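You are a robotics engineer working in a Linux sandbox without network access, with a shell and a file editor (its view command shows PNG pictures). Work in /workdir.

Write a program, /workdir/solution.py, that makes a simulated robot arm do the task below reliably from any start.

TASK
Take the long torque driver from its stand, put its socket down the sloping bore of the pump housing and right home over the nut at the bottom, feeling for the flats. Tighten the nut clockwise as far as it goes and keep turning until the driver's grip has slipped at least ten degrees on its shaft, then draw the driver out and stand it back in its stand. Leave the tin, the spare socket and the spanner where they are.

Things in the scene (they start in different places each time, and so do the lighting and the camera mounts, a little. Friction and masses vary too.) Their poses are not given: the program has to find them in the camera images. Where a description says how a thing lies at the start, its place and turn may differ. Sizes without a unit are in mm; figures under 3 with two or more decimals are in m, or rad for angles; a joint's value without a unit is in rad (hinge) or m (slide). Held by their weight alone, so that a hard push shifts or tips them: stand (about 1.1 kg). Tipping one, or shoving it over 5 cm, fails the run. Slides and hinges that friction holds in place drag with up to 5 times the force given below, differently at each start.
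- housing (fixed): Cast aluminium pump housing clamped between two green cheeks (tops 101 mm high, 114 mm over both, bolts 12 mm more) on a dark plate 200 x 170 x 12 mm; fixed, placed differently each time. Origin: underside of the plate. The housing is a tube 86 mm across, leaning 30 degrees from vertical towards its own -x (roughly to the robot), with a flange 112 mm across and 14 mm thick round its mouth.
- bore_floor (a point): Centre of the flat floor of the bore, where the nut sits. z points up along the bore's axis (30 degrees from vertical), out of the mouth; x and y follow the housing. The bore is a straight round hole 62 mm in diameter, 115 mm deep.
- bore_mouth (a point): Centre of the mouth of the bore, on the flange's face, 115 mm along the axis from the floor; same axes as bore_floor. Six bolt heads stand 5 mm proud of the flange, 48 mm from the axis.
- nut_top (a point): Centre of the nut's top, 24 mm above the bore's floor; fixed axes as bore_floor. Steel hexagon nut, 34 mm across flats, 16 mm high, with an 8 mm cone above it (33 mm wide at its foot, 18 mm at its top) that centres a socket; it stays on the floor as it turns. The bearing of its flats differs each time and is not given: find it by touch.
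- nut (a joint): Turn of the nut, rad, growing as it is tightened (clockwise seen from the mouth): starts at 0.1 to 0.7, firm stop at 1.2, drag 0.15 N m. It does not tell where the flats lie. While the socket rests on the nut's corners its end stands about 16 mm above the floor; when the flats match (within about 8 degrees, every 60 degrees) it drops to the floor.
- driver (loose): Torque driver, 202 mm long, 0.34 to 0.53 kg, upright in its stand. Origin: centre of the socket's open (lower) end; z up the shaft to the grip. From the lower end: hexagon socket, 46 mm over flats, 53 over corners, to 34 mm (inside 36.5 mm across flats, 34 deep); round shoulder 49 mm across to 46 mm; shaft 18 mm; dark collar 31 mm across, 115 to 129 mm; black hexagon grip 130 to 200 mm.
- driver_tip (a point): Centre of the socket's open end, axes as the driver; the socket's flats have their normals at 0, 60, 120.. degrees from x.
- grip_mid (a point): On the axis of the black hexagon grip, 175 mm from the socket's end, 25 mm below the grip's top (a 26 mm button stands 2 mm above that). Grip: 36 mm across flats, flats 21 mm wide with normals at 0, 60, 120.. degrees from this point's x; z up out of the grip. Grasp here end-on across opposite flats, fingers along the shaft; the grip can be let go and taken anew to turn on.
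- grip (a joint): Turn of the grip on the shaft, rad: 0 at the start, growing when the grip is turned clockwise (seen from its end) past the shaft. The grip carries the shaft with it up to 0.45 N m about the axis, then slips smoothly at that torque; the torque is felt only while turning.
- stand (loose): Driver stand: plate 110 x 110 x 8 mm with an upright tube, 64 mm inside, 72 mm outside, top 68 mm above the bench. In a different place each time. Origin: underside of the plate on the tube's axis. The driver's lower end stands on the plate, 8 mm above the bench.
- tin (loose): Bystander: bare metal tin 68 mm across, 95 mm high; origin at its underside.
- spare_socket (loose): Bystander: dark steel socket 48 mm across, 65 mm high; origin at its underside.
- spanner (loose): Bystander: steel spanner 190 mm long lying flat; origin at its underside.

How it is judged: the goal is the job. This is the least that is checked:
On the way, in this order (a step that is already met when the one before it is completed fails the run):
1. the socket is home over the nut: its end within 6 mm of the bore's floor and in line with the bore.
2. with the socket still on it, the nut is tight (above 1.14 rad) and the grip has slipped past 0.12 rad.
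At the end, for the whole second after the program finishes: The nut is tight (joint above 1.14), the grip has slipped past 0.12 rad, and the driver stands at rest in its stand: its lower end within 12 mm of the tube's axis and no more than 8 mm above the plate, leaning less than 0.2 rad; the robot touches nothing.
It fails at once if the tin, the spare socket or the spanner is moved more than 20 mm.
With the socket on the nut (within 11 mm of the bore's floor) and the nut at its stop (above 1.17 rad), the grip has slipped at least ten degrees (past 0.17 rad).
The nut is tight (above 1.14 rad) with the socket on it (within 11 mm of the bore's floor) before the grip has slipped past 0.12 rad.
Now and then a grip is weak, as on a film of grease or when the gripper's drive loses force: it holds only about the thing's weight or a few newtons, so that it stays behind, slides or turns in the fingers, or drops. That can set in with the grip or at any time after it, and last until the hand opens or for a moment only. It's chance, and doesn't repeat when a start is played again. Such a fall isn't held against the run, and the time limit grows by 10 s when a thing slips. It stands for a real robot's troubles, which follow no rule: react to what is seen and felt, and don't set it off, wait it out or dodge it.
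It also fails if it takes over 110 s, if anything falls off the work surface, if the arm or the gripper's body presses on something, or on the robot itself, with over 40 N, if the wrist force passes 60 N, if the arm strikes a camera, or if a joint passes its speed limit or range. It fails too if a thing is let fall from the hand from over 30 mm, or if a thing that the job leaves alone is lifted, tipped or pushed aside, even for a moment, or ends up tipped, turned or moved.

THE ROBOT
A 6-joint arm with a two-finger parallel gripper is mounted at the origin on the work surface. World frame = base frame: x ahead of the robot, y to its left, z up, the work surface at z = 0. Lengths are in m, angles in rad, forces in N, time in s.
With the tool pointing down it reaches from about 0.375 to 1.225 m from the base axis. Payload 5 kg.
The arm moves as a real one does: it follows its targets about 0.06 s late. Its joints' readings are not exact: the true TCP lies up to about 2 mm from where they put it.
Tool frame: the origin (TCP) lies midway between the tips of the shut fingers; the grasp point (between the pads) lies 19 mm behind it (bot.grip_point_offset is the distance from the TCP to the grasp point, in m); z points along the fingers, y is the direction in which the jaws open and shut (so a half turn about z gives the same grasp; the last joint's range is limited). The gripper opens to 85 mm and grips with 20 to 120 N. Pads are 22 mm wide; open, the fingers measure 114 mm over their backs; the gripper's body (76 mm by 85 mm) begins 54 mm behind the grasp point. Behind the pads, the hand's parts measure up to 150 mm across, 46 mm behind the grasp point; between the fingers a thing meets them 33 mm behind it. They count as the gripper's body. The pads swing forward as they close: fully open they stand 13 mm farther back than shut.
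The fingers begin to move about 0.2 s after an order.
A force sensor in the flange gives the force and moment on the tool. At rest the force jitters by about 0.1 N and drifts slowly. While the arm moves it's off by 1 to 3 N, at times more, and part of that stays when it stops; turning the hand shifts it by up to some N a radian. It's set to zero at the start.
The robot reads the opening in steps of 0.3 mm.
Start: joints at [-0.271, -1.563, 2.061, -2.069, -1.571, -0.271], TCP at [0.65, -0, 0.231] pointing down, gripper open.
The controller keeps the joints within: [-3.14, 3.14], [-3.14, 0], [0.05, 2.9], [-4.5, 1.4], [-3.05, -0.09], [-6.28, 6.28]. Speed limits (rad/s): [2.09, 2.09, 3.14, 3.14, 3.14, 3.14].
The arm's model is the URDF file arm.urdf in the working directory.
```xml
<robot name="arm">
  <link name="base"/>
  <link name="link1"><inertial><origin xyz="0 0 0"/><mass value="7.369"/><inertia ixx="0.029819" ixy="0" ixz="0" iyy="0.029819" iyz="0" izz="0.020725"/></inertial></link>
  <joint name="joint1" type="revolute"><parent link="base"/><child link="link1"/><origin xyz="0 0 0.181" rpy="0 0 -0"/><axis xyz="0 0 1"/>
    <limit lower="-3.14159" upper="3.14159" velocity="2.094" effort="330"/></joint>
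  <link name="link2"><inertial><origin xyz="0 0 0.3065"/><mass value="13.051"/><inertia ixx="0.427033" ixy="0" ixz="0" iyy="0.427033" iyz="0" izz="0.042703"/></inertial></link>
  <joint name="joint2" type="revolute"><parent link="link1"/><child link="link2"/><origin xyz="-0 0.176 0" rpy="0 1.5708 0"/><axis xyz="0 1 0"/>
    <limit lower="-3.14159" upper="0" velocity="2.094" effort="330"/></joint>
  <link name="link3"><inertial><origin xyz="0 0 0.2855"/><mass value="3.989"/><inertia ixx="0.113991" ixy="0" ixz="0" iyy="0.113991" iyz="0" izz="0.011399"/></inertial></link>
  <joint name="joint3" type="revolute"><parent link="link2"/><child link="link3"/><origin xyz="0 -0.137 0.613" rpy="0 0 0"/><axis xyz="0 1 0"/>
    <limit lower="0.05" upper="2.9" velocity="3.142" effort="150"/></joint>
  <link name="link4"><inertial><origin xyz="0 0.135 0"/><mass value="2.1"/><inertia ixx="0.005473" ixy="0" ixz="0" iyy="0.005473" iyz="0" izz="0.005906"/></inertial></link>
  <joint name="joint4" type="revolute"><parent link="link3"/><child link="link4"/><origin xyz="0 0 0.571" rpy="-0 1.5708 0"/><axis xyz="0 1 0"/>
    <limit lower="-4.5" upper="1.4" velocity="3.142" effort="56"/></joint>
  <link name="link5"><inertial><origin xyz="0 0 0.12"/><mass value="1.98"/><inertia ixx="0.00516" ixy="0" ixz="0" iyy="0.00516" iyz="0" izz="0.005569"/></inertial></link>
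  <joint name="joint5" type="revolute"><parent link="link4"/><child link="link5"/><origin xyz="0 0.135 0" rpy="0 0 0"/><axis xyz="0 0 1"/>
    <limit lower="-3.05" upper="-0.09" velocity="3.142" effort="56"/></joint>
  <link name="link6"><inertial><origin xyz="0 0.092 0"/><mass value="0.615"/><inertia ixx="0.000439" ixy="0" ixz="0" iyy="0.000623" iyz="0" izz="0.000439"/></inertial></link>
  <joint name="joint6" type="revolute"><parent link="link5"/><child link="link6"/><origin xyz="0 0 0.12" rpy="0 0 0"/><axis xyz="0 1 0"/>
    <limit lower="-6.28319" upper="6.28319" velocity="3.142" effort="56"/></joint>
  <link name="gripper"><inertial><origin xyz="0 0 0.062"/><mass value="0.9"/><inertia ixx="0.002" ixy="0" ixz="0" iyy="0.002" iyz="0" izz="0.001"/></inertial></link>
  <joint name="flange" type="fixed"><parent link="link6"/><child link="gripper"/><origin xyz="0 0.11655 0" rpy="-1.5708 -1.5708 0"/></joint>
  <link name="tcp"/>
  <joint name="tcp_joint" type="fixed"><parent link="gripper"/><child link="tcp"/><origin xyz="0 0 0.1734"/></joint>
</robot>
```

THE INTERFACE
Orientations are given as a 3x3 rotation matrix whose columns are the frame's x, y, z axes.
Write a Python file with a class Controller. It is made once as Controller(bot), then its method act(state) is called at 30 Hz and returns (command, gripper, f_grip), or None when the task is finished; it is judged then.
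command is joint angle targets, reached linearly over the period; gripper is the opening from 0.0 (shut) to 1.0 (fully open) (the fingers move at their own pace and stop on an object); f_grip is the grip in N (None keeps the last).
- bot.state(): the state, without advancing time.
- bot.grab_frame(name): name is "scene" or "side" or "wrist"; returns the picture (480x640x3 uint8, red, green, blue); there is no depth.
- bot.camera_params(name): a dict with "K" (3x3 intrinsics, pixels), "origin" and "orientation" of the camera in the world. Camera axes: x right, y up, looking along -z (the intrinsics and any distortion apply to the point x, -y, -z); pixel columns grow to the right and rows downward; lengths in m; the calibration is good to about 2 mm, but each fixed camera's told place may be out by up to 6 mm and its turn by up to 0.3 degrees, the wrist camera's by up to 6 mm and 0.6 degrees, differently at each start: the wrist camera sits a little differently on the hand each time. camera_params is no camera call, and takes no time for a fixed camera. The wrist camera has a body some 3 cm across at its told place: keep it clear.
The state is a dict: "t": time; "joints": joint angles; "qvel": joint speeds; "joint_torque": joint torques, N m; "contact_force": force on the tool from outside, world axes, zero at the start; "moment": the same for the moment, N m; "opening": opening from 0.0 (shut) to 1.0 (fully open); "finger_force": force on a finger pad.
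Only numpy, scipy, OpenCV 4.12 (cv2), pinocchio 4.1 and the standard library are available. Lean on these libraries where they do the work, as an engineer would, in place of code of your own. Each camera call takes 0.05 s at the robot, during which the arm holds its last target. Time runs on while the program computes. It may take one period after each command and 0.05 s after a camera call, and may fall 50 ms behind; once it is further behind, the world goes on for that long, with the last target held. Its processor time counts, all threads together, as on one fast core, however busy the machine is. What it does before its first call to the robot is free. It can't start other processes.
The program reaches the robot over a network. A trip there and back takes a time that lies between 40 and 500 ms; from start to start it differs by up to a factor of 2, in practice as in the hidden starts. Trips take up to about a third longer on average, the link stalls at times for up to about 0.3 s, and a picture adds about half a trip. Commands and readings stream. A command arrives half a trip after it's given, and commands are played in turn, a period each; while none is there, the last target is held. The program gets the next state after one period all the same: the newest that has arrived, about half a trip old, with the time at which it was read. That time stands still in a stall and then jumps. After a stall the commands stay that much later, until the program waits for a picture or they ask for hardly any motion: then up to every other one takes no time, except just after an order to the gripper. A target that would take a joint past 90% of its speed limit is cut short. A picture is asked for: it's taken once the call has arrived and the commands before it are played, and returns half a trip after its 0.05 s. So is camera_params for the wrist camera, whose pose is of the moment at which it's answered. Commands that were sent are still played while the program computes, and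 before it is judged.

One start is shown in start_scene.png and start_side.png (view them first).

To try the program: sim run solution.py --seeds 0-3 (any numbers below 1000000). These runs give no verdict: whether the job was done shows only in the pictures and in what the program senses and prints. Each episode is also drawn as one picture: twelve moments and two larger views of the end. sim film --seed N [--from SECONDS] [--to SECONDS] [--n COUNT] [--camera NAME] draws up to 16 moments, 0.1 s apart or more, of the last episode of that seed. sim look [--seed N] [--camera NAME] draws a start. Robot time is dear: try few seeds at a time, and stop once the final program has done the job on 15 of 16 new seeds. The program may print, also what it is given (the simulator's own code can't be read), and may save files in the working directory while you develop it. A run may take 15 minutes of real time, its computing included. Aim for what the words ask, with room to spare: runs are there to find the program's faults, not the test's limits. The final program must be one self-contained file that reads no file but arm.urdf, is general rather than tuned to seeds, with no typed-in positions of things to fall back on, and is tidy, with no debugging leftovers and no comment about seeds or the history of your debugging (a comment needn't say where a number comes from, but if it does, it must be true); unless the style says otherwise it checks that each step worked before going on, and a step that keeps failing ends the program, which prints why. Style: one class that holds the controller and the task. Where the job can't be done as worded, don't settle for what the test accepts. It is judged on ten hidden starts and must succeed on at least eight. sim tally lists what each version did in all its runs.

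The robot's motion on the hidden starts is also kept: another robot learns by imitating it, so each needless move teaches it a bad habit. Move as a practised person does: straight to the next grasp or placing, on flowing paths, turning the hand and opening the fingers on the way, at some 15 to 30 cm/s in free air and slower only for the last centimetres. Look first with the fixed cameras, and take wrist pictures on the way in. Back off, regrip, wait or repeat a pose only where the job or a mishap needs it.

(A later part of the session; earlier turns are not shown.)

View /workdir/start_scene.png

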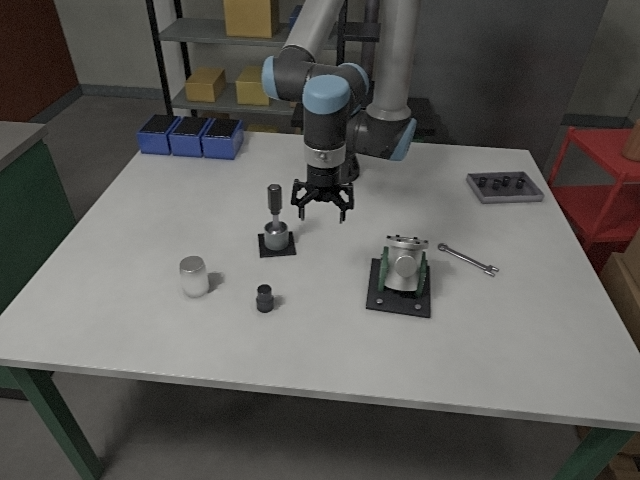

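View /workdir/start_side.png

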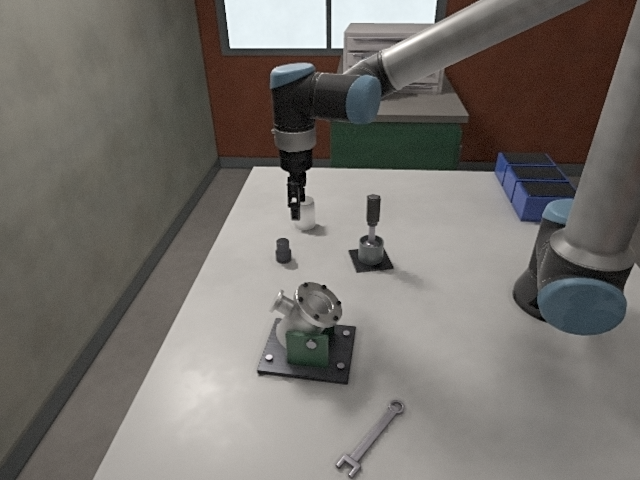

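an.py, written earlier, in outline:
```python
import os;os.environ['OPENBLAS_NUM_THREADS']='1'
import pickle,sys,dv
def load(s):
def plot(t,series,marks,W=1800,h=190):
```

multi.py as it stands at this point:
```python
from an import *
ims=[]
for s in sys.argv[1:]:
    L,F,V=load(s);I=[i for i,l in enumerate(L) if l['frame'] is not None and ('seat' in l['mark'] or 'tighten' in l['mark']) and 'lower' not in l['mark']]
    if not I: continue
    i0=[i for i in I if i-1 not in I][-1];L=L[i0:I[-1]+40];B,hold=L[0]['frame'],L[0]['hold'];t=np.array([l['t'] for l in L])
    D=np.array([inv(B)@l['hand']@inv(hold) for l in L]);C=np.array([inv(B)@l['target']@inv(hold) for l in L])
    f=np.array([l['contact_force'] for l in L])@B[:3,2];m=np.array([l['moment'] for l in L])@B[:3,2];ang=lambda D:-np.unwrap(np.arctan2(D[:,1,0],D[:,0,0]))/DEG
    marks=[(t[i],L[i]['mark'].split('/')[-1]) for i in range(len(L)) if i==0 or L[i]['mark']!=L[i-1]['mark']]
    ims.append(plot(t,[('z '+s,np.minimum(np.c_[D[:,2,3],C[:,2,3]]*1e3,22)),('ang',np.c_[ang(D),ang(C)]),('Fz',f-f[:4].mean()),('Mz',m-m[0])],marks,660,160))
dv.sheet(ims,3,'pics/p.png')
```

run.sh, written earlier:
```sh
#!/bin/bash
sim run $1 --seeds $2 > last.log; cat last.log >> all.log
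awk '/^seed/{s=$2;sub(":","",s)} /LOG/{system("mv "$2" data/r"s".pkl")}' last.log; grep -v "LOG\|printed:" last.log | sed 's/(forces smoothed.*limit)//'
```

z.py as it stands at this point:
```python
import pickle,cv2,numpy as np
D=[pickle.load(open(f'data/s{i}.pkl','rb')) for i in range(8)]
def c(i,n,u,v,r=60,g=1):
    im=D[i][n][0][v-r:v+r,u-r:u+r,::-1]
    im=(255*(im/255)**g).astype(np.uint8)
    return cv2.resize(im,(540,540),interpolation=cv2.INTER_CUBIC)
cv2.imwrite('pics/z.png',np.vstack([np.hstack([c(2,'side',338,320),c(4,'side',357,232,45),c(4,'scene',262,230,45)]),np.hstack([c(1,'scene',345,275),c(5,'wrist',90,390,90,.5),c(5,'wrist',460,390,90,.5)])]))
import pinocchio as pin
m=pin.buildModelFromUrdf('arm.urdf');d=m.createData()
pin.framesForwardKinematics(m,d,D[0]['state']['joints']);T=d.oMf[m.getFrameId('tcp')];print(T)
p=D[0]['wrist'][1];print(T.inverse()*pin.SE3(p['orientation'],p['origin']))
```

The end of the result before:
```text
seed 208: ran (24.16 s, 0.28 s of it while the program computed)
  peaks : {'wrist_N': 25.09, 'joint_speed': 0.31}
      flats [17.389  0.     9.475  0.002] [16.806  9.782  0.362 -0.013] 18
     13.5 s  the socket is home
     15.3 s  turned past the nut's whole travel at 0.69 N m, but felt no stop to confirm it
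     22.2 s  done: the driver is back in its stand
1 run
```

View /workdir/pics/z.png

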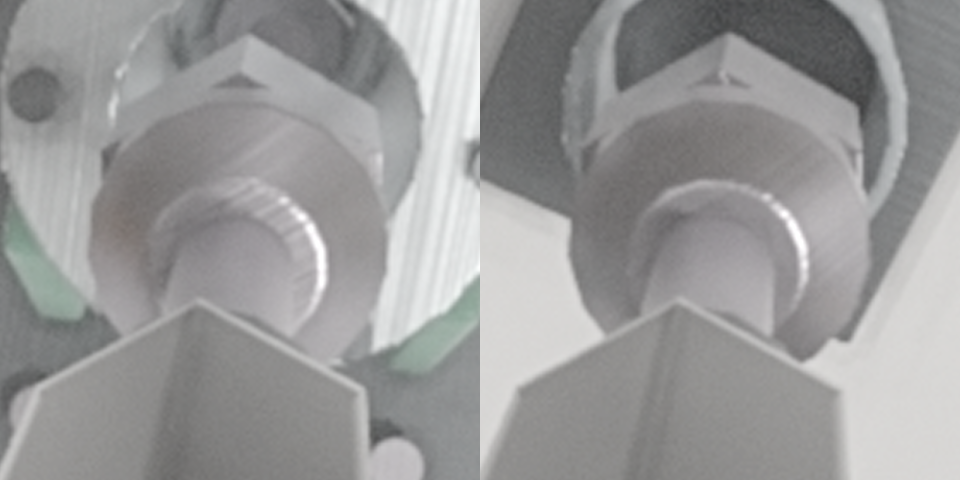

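```bash
cd /workdir; for r in 102 300-307 308-315; do ./run.sh solution.py $r | grep -v "drawn\|is home"; done; sim tally | tail -1; python3 - <<'E'
import cv2,glob,numpy as np,dv
ims=[]
for s in range(300,316):
    im=cv2.imread(glob.glob(f'pics/film_*_{s}.png')[0]);t=cv2.resize(im[675:],(480,180),interpolation=cv2.INTER_AREA);cv2.putText(t,str(s),(2,24),0,.5,(0,0,255));ims.append(t)
dv.sheet(ims,4,'pics/z.png')
E
grep -n "print(\|open(\|seed\|^class\|^import\|^from" solution.py; awk 'length>120' solution.py
```

View /workdir/pics/z.png

```text
seed 102: ran (24.54 s, 0.3 s of it while the program computed)
  peaks : {'wrist_N': 20.4, 'joint_speed': 0.35}
     15.3 s  the nut stopped, then the grip slipped 22 degrees at 0.65 N m
     22.5 s  done: the driver is back in its stand
1 run
seed 300: ran (28.77 s, 0.33 s of it while the program computed)
  peaks : {'wrist_N': 27.5, 'joint_speed': 0.36}
     19.7 s  turned past the nut's whole travel at 0.69 N m, but felt no stop to confirm it
     26.8 s  done: the driver is back in its stand
seed 301: ran (24.92 s, 0.28 s of it while the program computed)
  peaks : {'wrist_N': 30.15, 'joint_speed': 0.25}
     15.9 s  the nut stopped, then the grip slipped 22 degrees at 1.18 N m
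     22.8 s  done: the driver is back in its stand
seed 302: ran (29.67 s, 0.33 s of it while the program computed)
  peaks : {'wrist_N': 19.79, 'joint_speed': 0.28}
     20.2 s  the nut stopped, then the grip slipped 22 degrees at 0.50 N m
     27.7 s  done: the driver is back in its stand
seed 303: ran (25.52 s, 0.37 s of it while the program computed)
  peaks : {'wrist_N': 26.44, 'joint_speed': 0.32}
     16.2 s  the nut stopped, then the grip slipped 22 degrees at 1.04 N m
     23.6 s  done: the driver is back in its stand
seed 304: ran (26.61 s, 0.38 s of it while the program computed)
  peaks : {'wrist_N': 22.34, 'joint_speed': 0.34}
     17.5 s  the nut stopped, then the grip slipped 22 degrees at 1.01 N m
     24.7 s  done: the driver is back in its stand
seed 305: ran (26.82 s, 0.29 s of it while the program computed)
  peaks : {'wrist_N': 24.83, 'joint_speed': 0.29}
     17.6 s  the nut stopped, then the grip slipped 22 degrees at 0.94 N m
     24.8 s  done: the driver is back in its stand
seed 306: ran (26.68 s, 0.23 s of it while the program computed)
  peaks : {'wrist_N': 22.7, 'joint_speed': 0.32}
     17.2 s  the nut stopped, then the grip slipped 22 degrees at 0.79 N m
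     24.5 s  done: the driver is back in its stand
seed 307: ran (30.93 s, 0.28 s of it while the program computed)
  peaks : {'wrist_N': 28.92, 'joint_speed': 0.32}
     20.7 s  the nut stopped, then the grip slipped 22 degrees at 1.10 N m
     28.6 s  done: the driver is back in its stand
8 run
seed 308: ran (26.66 s, 0.35 s of it while the program computed)
  peaks : {'wrist_N': 18.08, 'joint_speed': 0.38}
     17.1 s  the nut stopped, then the grip slipped 22 degrees at 1.02 N m
     24.6 s  done: the driver is back in its stand
seed 309: ran (31.2 s, 0.38 s of it while the program computed)
  peaks : {'wrist_N': 34.61, 'joint_speed': 0.34}
     21.4 s  the nut stopped, then the grip slipped 22 degrees at 1.03 N m
     28.9 s  done: the driver is back in its stand
seed 310: ran (29.72 s, 0.31 s of it while the program computed)
  peaks : {'wrist_N': 25.9, 'joint_speed': 0.35}
     19.2 s  the nut stopped, then the grip slipped 22 degrees at 1.01 N m
     27.4 s  done: the driver is back in its stand
seed 311: ran (30.12 s, 0.42 s of it while the program computed)
  peaks : {'wrist_N': 26.36, 'joint_speed': 0.32}
     20.1 s  the nut stopped, then the grip slipped 22 degrees at 0.90 N m
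     27.8 s  done: the driver is back in its stand
seed 312: ran (30.44 s, 0.35 s of it while the program computed)
  peaks : {'wrist_N': 27.63, 'joint_speed': 0.32}
     20.4 s  the nut stopped, then the grip slipped 22 degrees at 0.93 N m
     28.3 s  done: the driver is back in its stand
seed 313: ran (28.07 s, 0.35 s of it while the program computed)
  peaks : {'wrist_N': 25.74, 'joint_speed': 0.31}
     18.7 s  turned past the nut's whole travel at 0.57 N m, but felt no stop to confirm it
     26.1 s  done: the driver is back in its stand
seed 314: ran (26.36 s, 0.31 s of it while the program computed)
  peaks : {'wrist_N': 27.25, 'joint_speed': 0.33}
     17.3 s  turned past the nut's whole travel at 0.58 N m, but felt no stop to confirm it
     24.5 s  done: the driver is back in its stand
seed 315: ran (26.37 s, 0.32 s of it while the program computed)
  peaks : {'wrist_N': 22.23, 'joint_speed': 0.28}
     17.0 s  turned past the nut's whole travel at 0.49 N m, but felt no stop to confirm it
     24.2 s  done: the driver is back in its stand
8 run
version 25, solution.py as it stands: 17 runs, on seeds 102,300-315; peak wrist force 35 N, highest fall 0 mm, largest shift of a thing to be left alone 0 mm
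6:from collections import deque
7:from copy import copy
8:from itertools import product
9:from types import SimpleNamespace
11:import cv2
12:import numpy as np
13:import pinocchio as pin
14:from scipy.linalg import block_diag
70:class Controller:
106:        print(f"{self.state['t']:5.1f} s  {text}")
216:    def _open(self):
223:        yield from self._open()
395:        yield from self._open()
```

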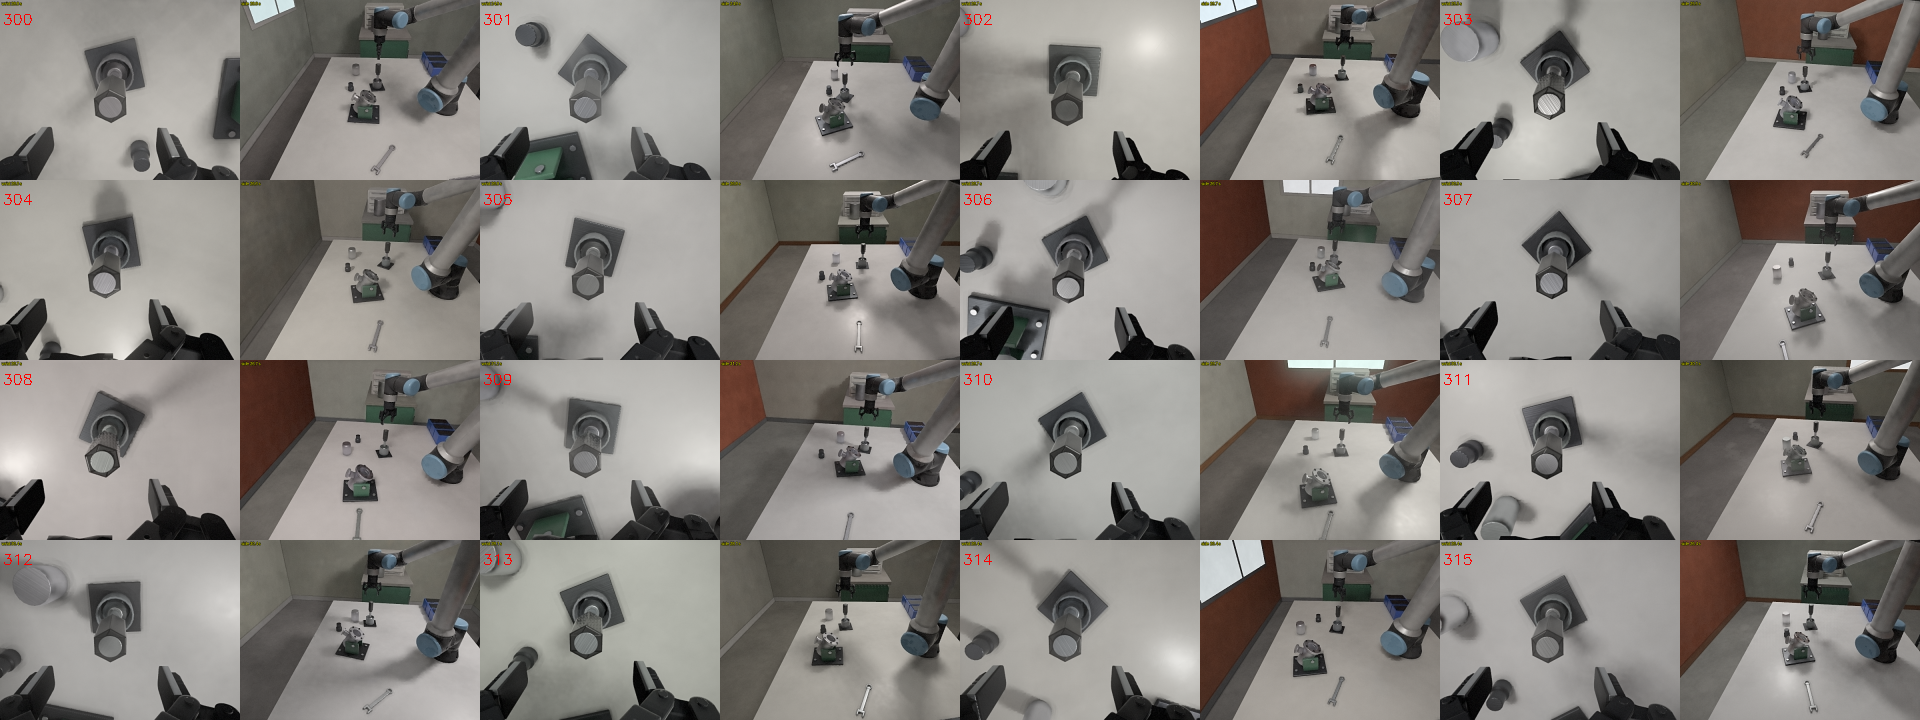

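```bash
cd /workdir; for r in 300 313-315; do ./run.sh dev.py $r | grep -v "fit \|drawn"; done; cat > slip.py <<'E'
from an import *
ims=[]
for s in sys.argv[1:]:
    L,F,V=load(s);f=[f for f in F if 'held driver' in f['poses']][-1];v=SimpleNamespace(**f['views'][0]);T=f['poses']['held driver']
    I=[i for i,l in enumerate(L) if 'tighten' in l['mark']];L=L[I[0]:I[-1]+6];B,h=L[0]['frame'],L[0]['hold']
    D=np.array([inv(B)@l['hand']@inv(h) for l in L]);a=-np.unwrap(np.arctan2(D[:,1,0],D[:,0,0]))/DEG;m=np.array([l['moment'] for l in L])@B[:3,2];m-=m[0];t=np.array([l['t'] for l in L])
    i=np.argmax(m>.3);vv=c._view(v.rgb,v.K,v.camera,None);an=(np.arange(6))*60*DEG
    c.models['s']=c._model([(np.eye(4),np.c_[np.cos(an),np.sin(an)]*26.5,0,34,PLAIN)],1)
    sc=[c._scores([vv],'s',{'s':T@screw(0,k*DEG),'held driver':T},np.zeros((1,3)),200)[0] for k in range(60)]
    print(s,'loaded turn %.0f'%(a.max()-a[i]),'slip mod 60',np.argmax(sc),'=> nut turn mod 60: %.0f'%((a.max()-a[i]-np.argmax(sc))%60))
    ims.append(np.vstack([dv.overlay(c,v,{},apply(T,np.array([0,0,.04])),70,480,.6),plot(t[i+2:],[('Mz '+s,m[i+2:]),('turn',a[i+2:]-a[i])],[],480,220)]))
dv.sheet(ims,len(ims),'pics/z.png')
E
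python3 slip.py 300 313 314 315
```

View /workdir/pics/z.png

```text
seed 300: ran (28.7 s, 0.28 s of it while the program computed)
  peaks : {'wrist_N': 27.7, 'joint_speed': 0.36}
      flats [16.951  0.001  8.949  0.011] [16.329 47.442  2.037  0.014] 55
     15.8 s  the socket is home
     19.6 s  turned past the nut's whole travel at 0.70 N m, but felt no stop to confirm it
     26.7 s  done: the driver is back in its stand
1 run
seed 313: ran (27.93 s, 0.29 s of it while the program computed)
  peaks : {'wrist_N': 25.34, 'joint_speed': 0.3}
      flats [17.757  0.007  7.231  0.004] [17.024 15.301  2.566  0.01 ] 23
     14.8 s  the socket is home
     18.6 s  turned past the nut's whole travel at 0.57 N m, but felt no stop to confirm it
     25.9 s  done: the driver is back in its stand
seed 314: ran (26.36 s, 0.3 s of it while the program computed)
  peaks : {'wrist_N': 27.28, 'joint_speed': 0.33}
      flats [17.414  0.005  6.123  0.006] [16.652  6.165  0.959  0.008] 14
     13.5 s  the socket is home
     17.3 s  turned past the nut's whole travel at 0.59 N m, but felt no stop to confirm it
     24.5 s  done: the driver is back in its stand
seed 315: ran (26.37 s, 0.33 s of it while the program computed)
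  peaks : {'wrist_N': 22.67, 'joint_speed': 0.28}
     13.2 s  the socket is home
     17.0 s  turned past the nut's whole travel at 0.49 N m, but felt no stop to confirm it
     24.2 s  done: the driver is back in its stand
3 run
300 loaded turn 96 slip mod 60 37 => nut turn mod 60: 59
313 loaded turn 91 slip mod 60 28 => nut turn mod 60: 3
314 loaded turn 102 slip mod 60 7 => nut turn mod 60: 35
315 loaded turn 89 slip mod 60 32 => nut turn mod 60: 57
```

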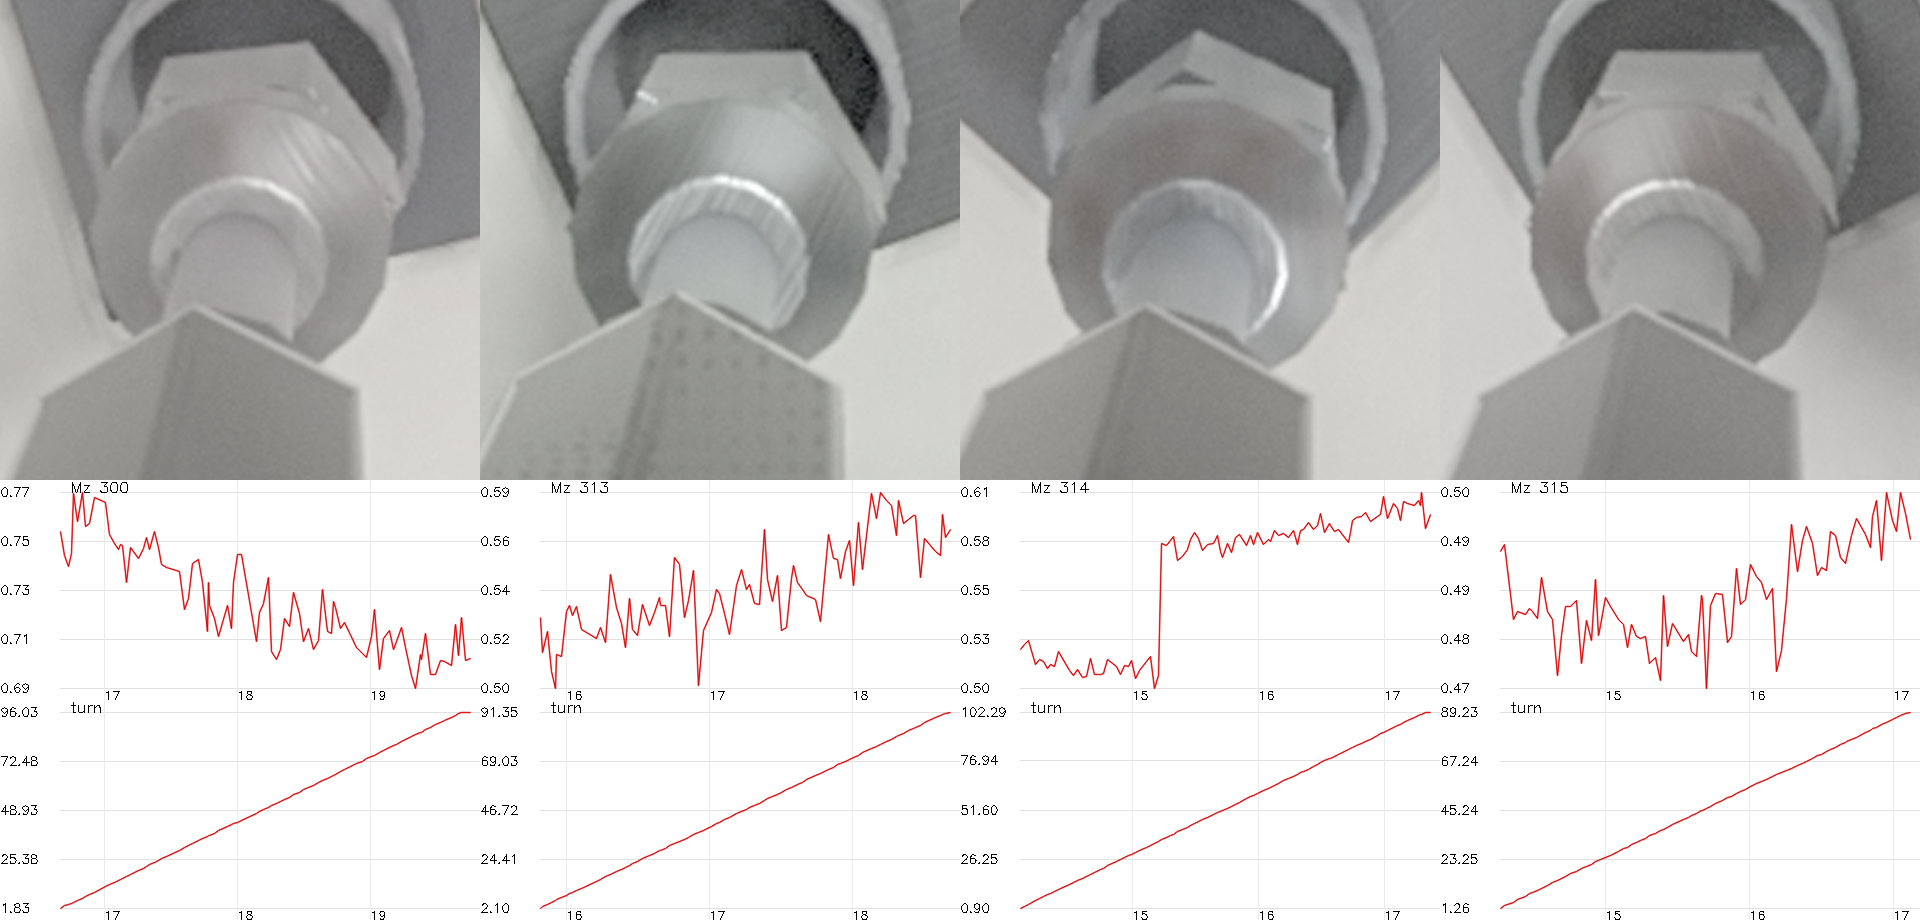

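```bash
cd /workdir; python3 slip.py 208 9 10 104 105 106 107; python3 an.py 208 10.2 17; python3 - <<'E'
from an import *
ims=[]
for s in (208,300,313,315,314):
    for f in load(s)[1][2:4]:
        v=SimpleNamespace(**f['views'][0]);T=f['poses']['held driver'];g=np.linspace(.03,-.03,380);X,Y=np.meshgrid(g,g,indexing='ij')
        uv=c._project(v,apply(T,np.dstack([X,Y,X*0+.046]))).astype(np.float32)
        im=cv2.remap(cv2.cvtColor(v.rgb,cv2.COLOR_RGB2GRAY).astype(np.float32),uv,None,cv2.INTER_CUBIC);im=np.log(im+10)
        ims.append(np.clip(128+700*(im-cv2.GaussianBlur(im,(0,0),6)),0,255).astype(np.uint8))
dv.sheet(ims[::2]+ims[1::2],5,'pics/z.png')
E
```

View /workdir/pics/z.png

View /workdir/pics/p.png

```text
208 loaded turn 30 slip mod 60 0 => nut turn mod 60: 30
9 loaded turn 99 slip mod 60 7 => nut turn mod 60: 32
10 loaded turn 104 slip mod 60 9 => nut turn mod 60: 35
104 loaded turn 26 slip mod 60 23 => nut turn mod 60: 3
105 loaded turn 78 slip mod 60 17 => nut turn mod 60: 1
106 loaded turn 27 slip mod 60 14 => nut turn mod 60: 13
107 loaded turn 84 slip mod 60 22 => nut turn mod 60: 2
```

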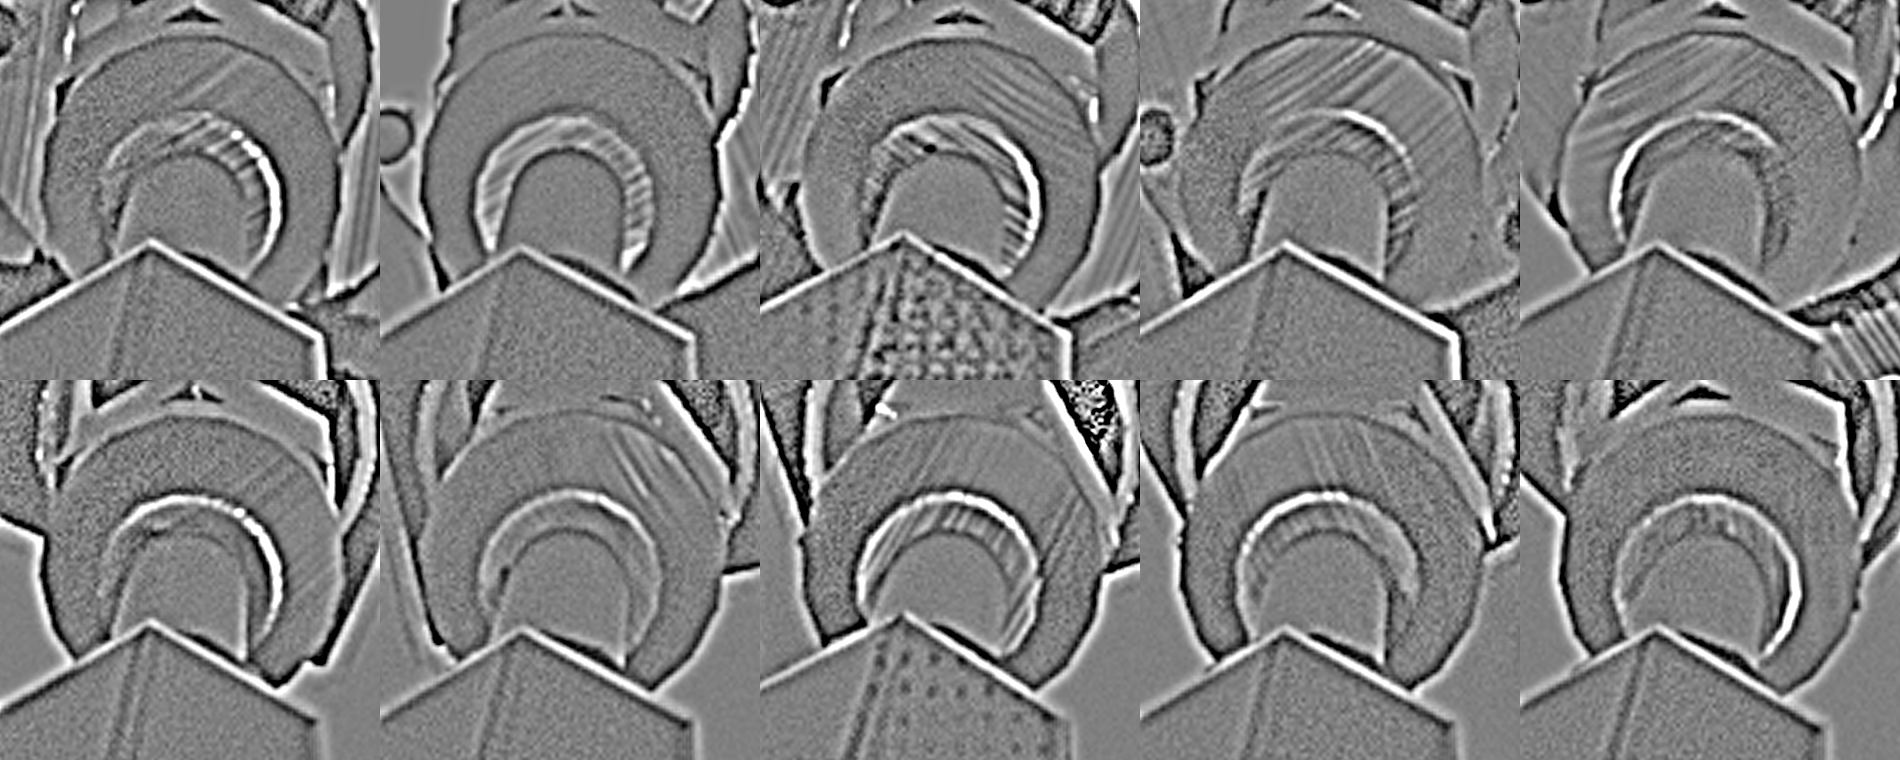

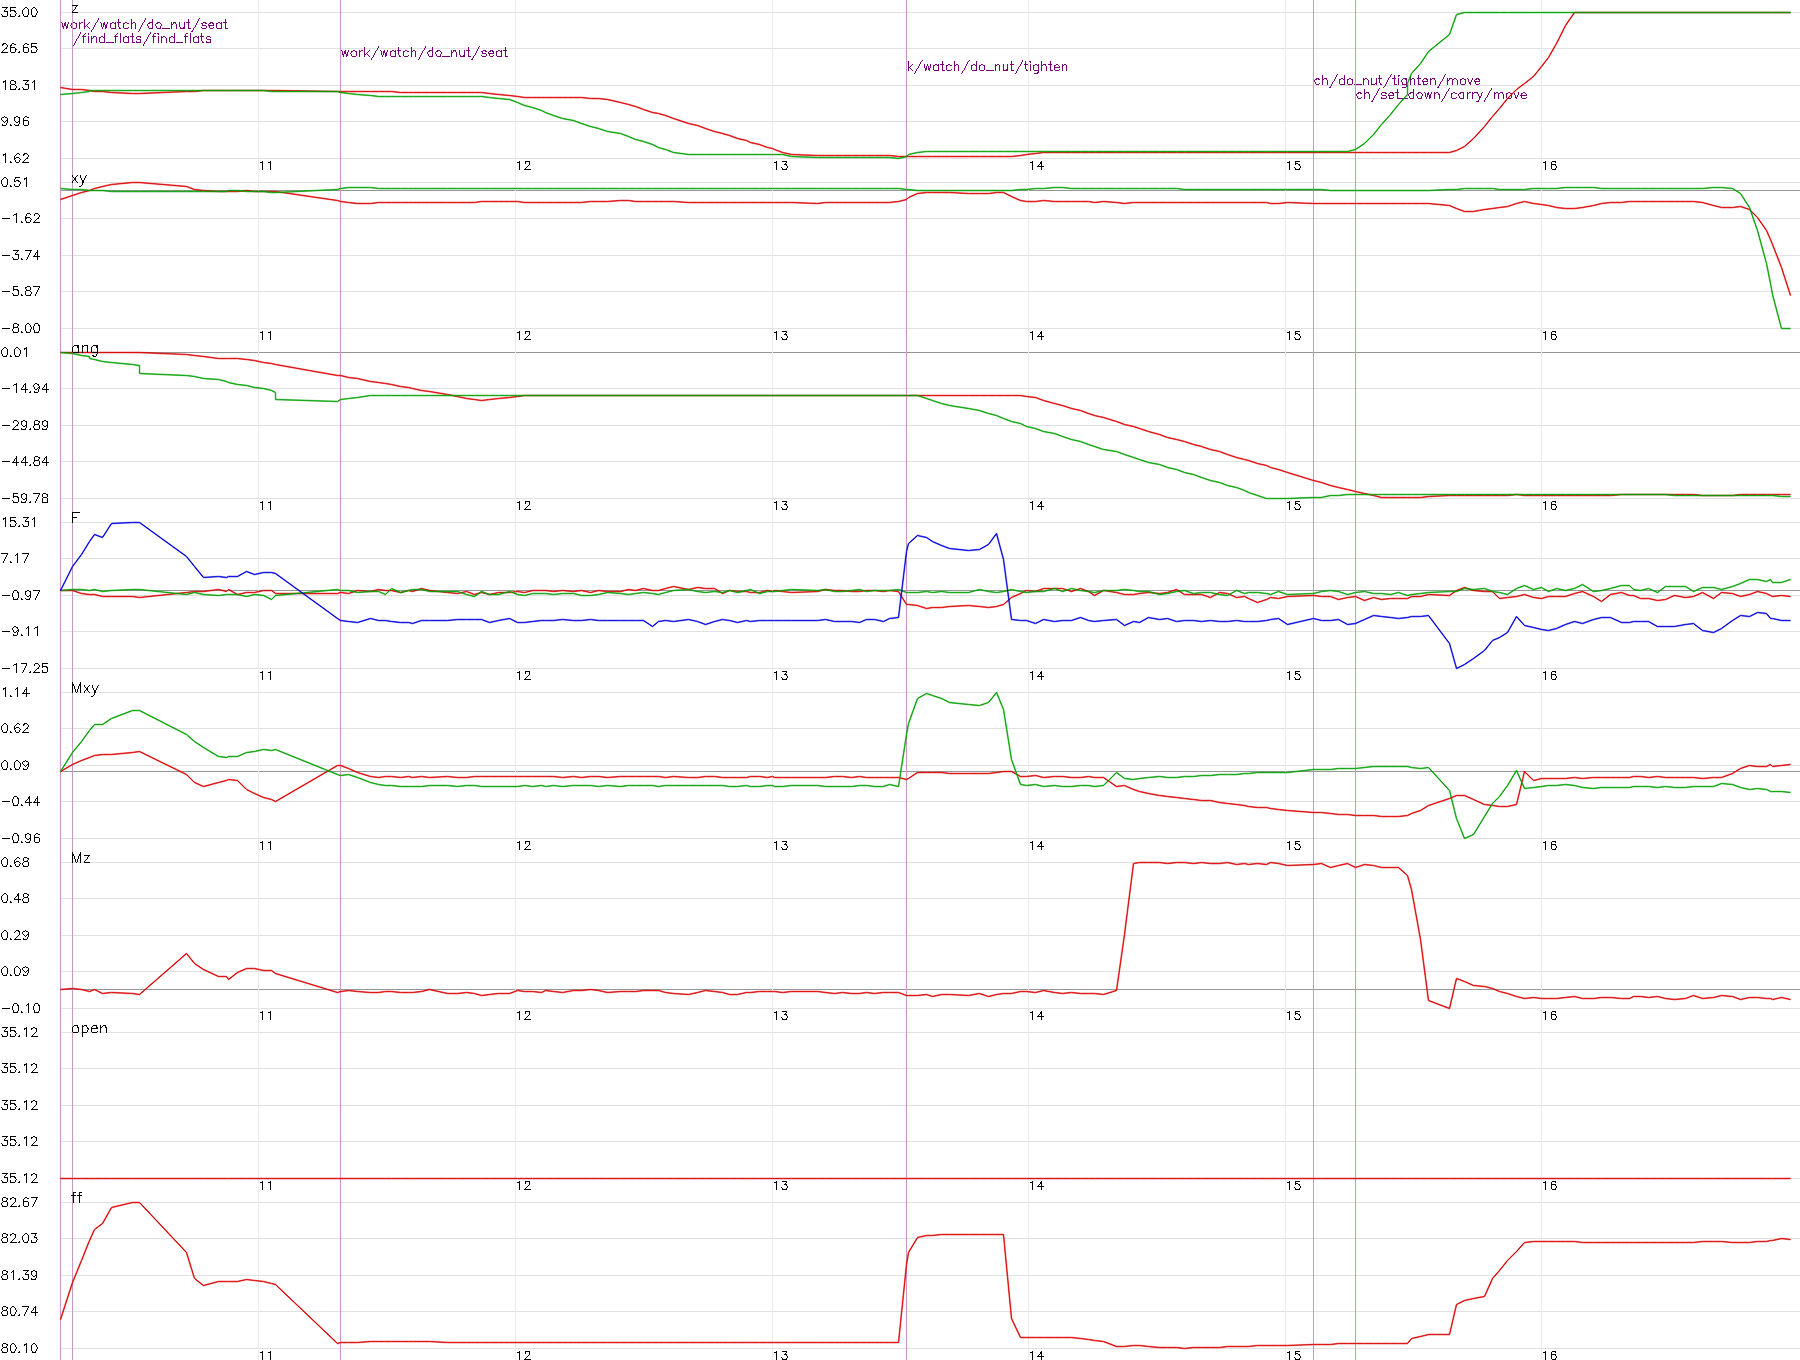

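```bash
cd /workdir; python3 multi.py 300 313 315; python3 - <<'E'
from an import *
ims=[]
def rect(v,T,z,r,hp):
    g=np.linspace(r,-r,460);X,Y=np.meshgrid(g,g,indexing='ij');uv=c._project(v,apply(T,np.dstack([X,Y,X*0+z]))).astype(np.float32)
    im=np.log(cv2.remap(cv2.cvtColor(v.rgb,cv2.COLOR_RGB2GRAY).astype(np.float32),uv,None,cv2.INTER_CUBIC).clip(0)+10)
    im=cv2.cvtColor(np.clip(128+300*(im-cv2.GaussianBlur(im,(0,0),hp)),0,255).astype(np.uint8),cv2.COLOR_GRAY2BGR)
    for a in range(-60,61,10):
        p=(int(230-215*np.sin(a*DEG)),int(230-215*np.cos(a*DEG)));cv2.circle(im,p,2,(0,0,255),-1);cv2.putText(im,str(a),(p[0]-10,p[1]-4),0,.35,(0,0,255))
    return im
for s in (104,105,106,107):
    f=load(s)[1][3];ims.append(rect(SimpleNamespace(**f['views'][0]),f['poses']['held driver'],0,.031,30))
for s in (300,313,315,314):
    f=load(s)[1][2];B=next(l['frame'] for l in load(s)[0] if l['frame'] is not None);ims.append(rect(SimpleNamespace(**f['views'][0]),B,.016,.025,60))
dv.sheet(ims,4,'pics/z.png')
E
```

View /workdir/pics/p.png

View /workdir/pics/z.png

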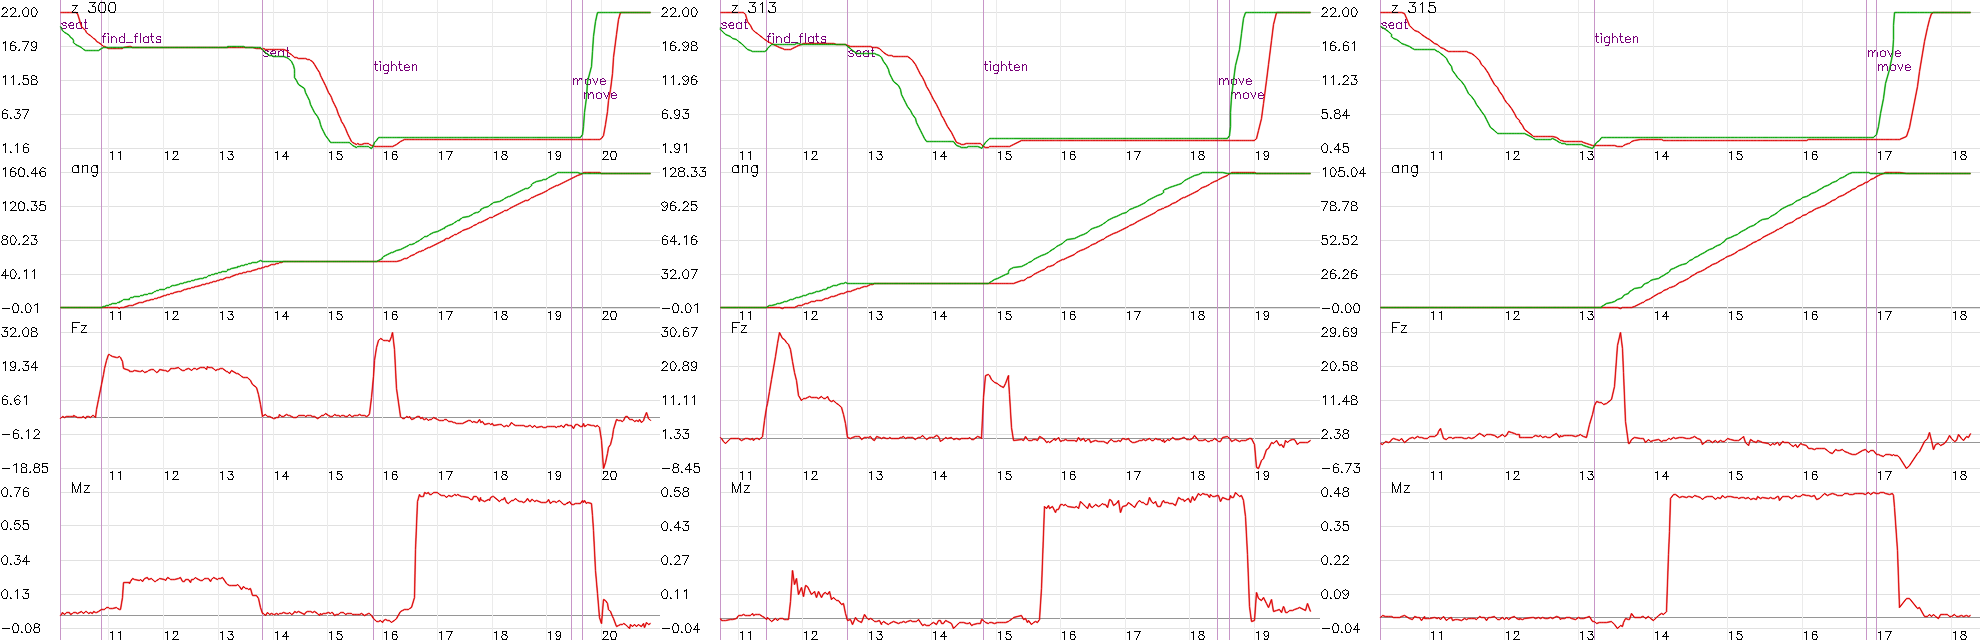

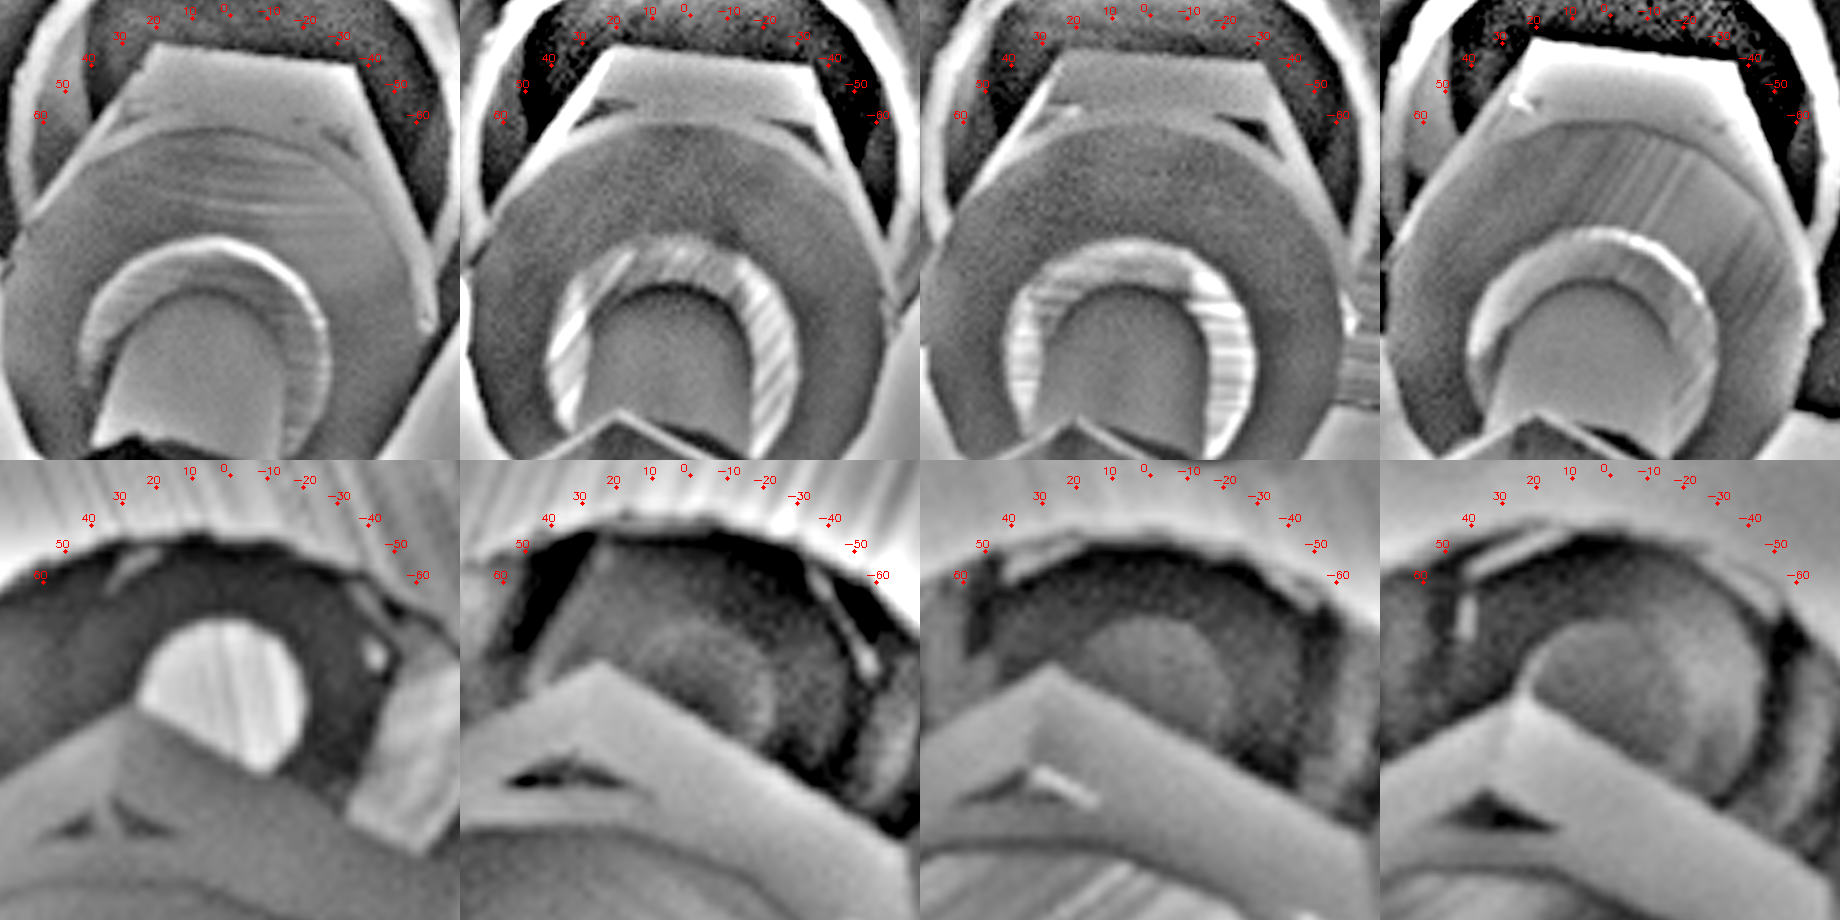

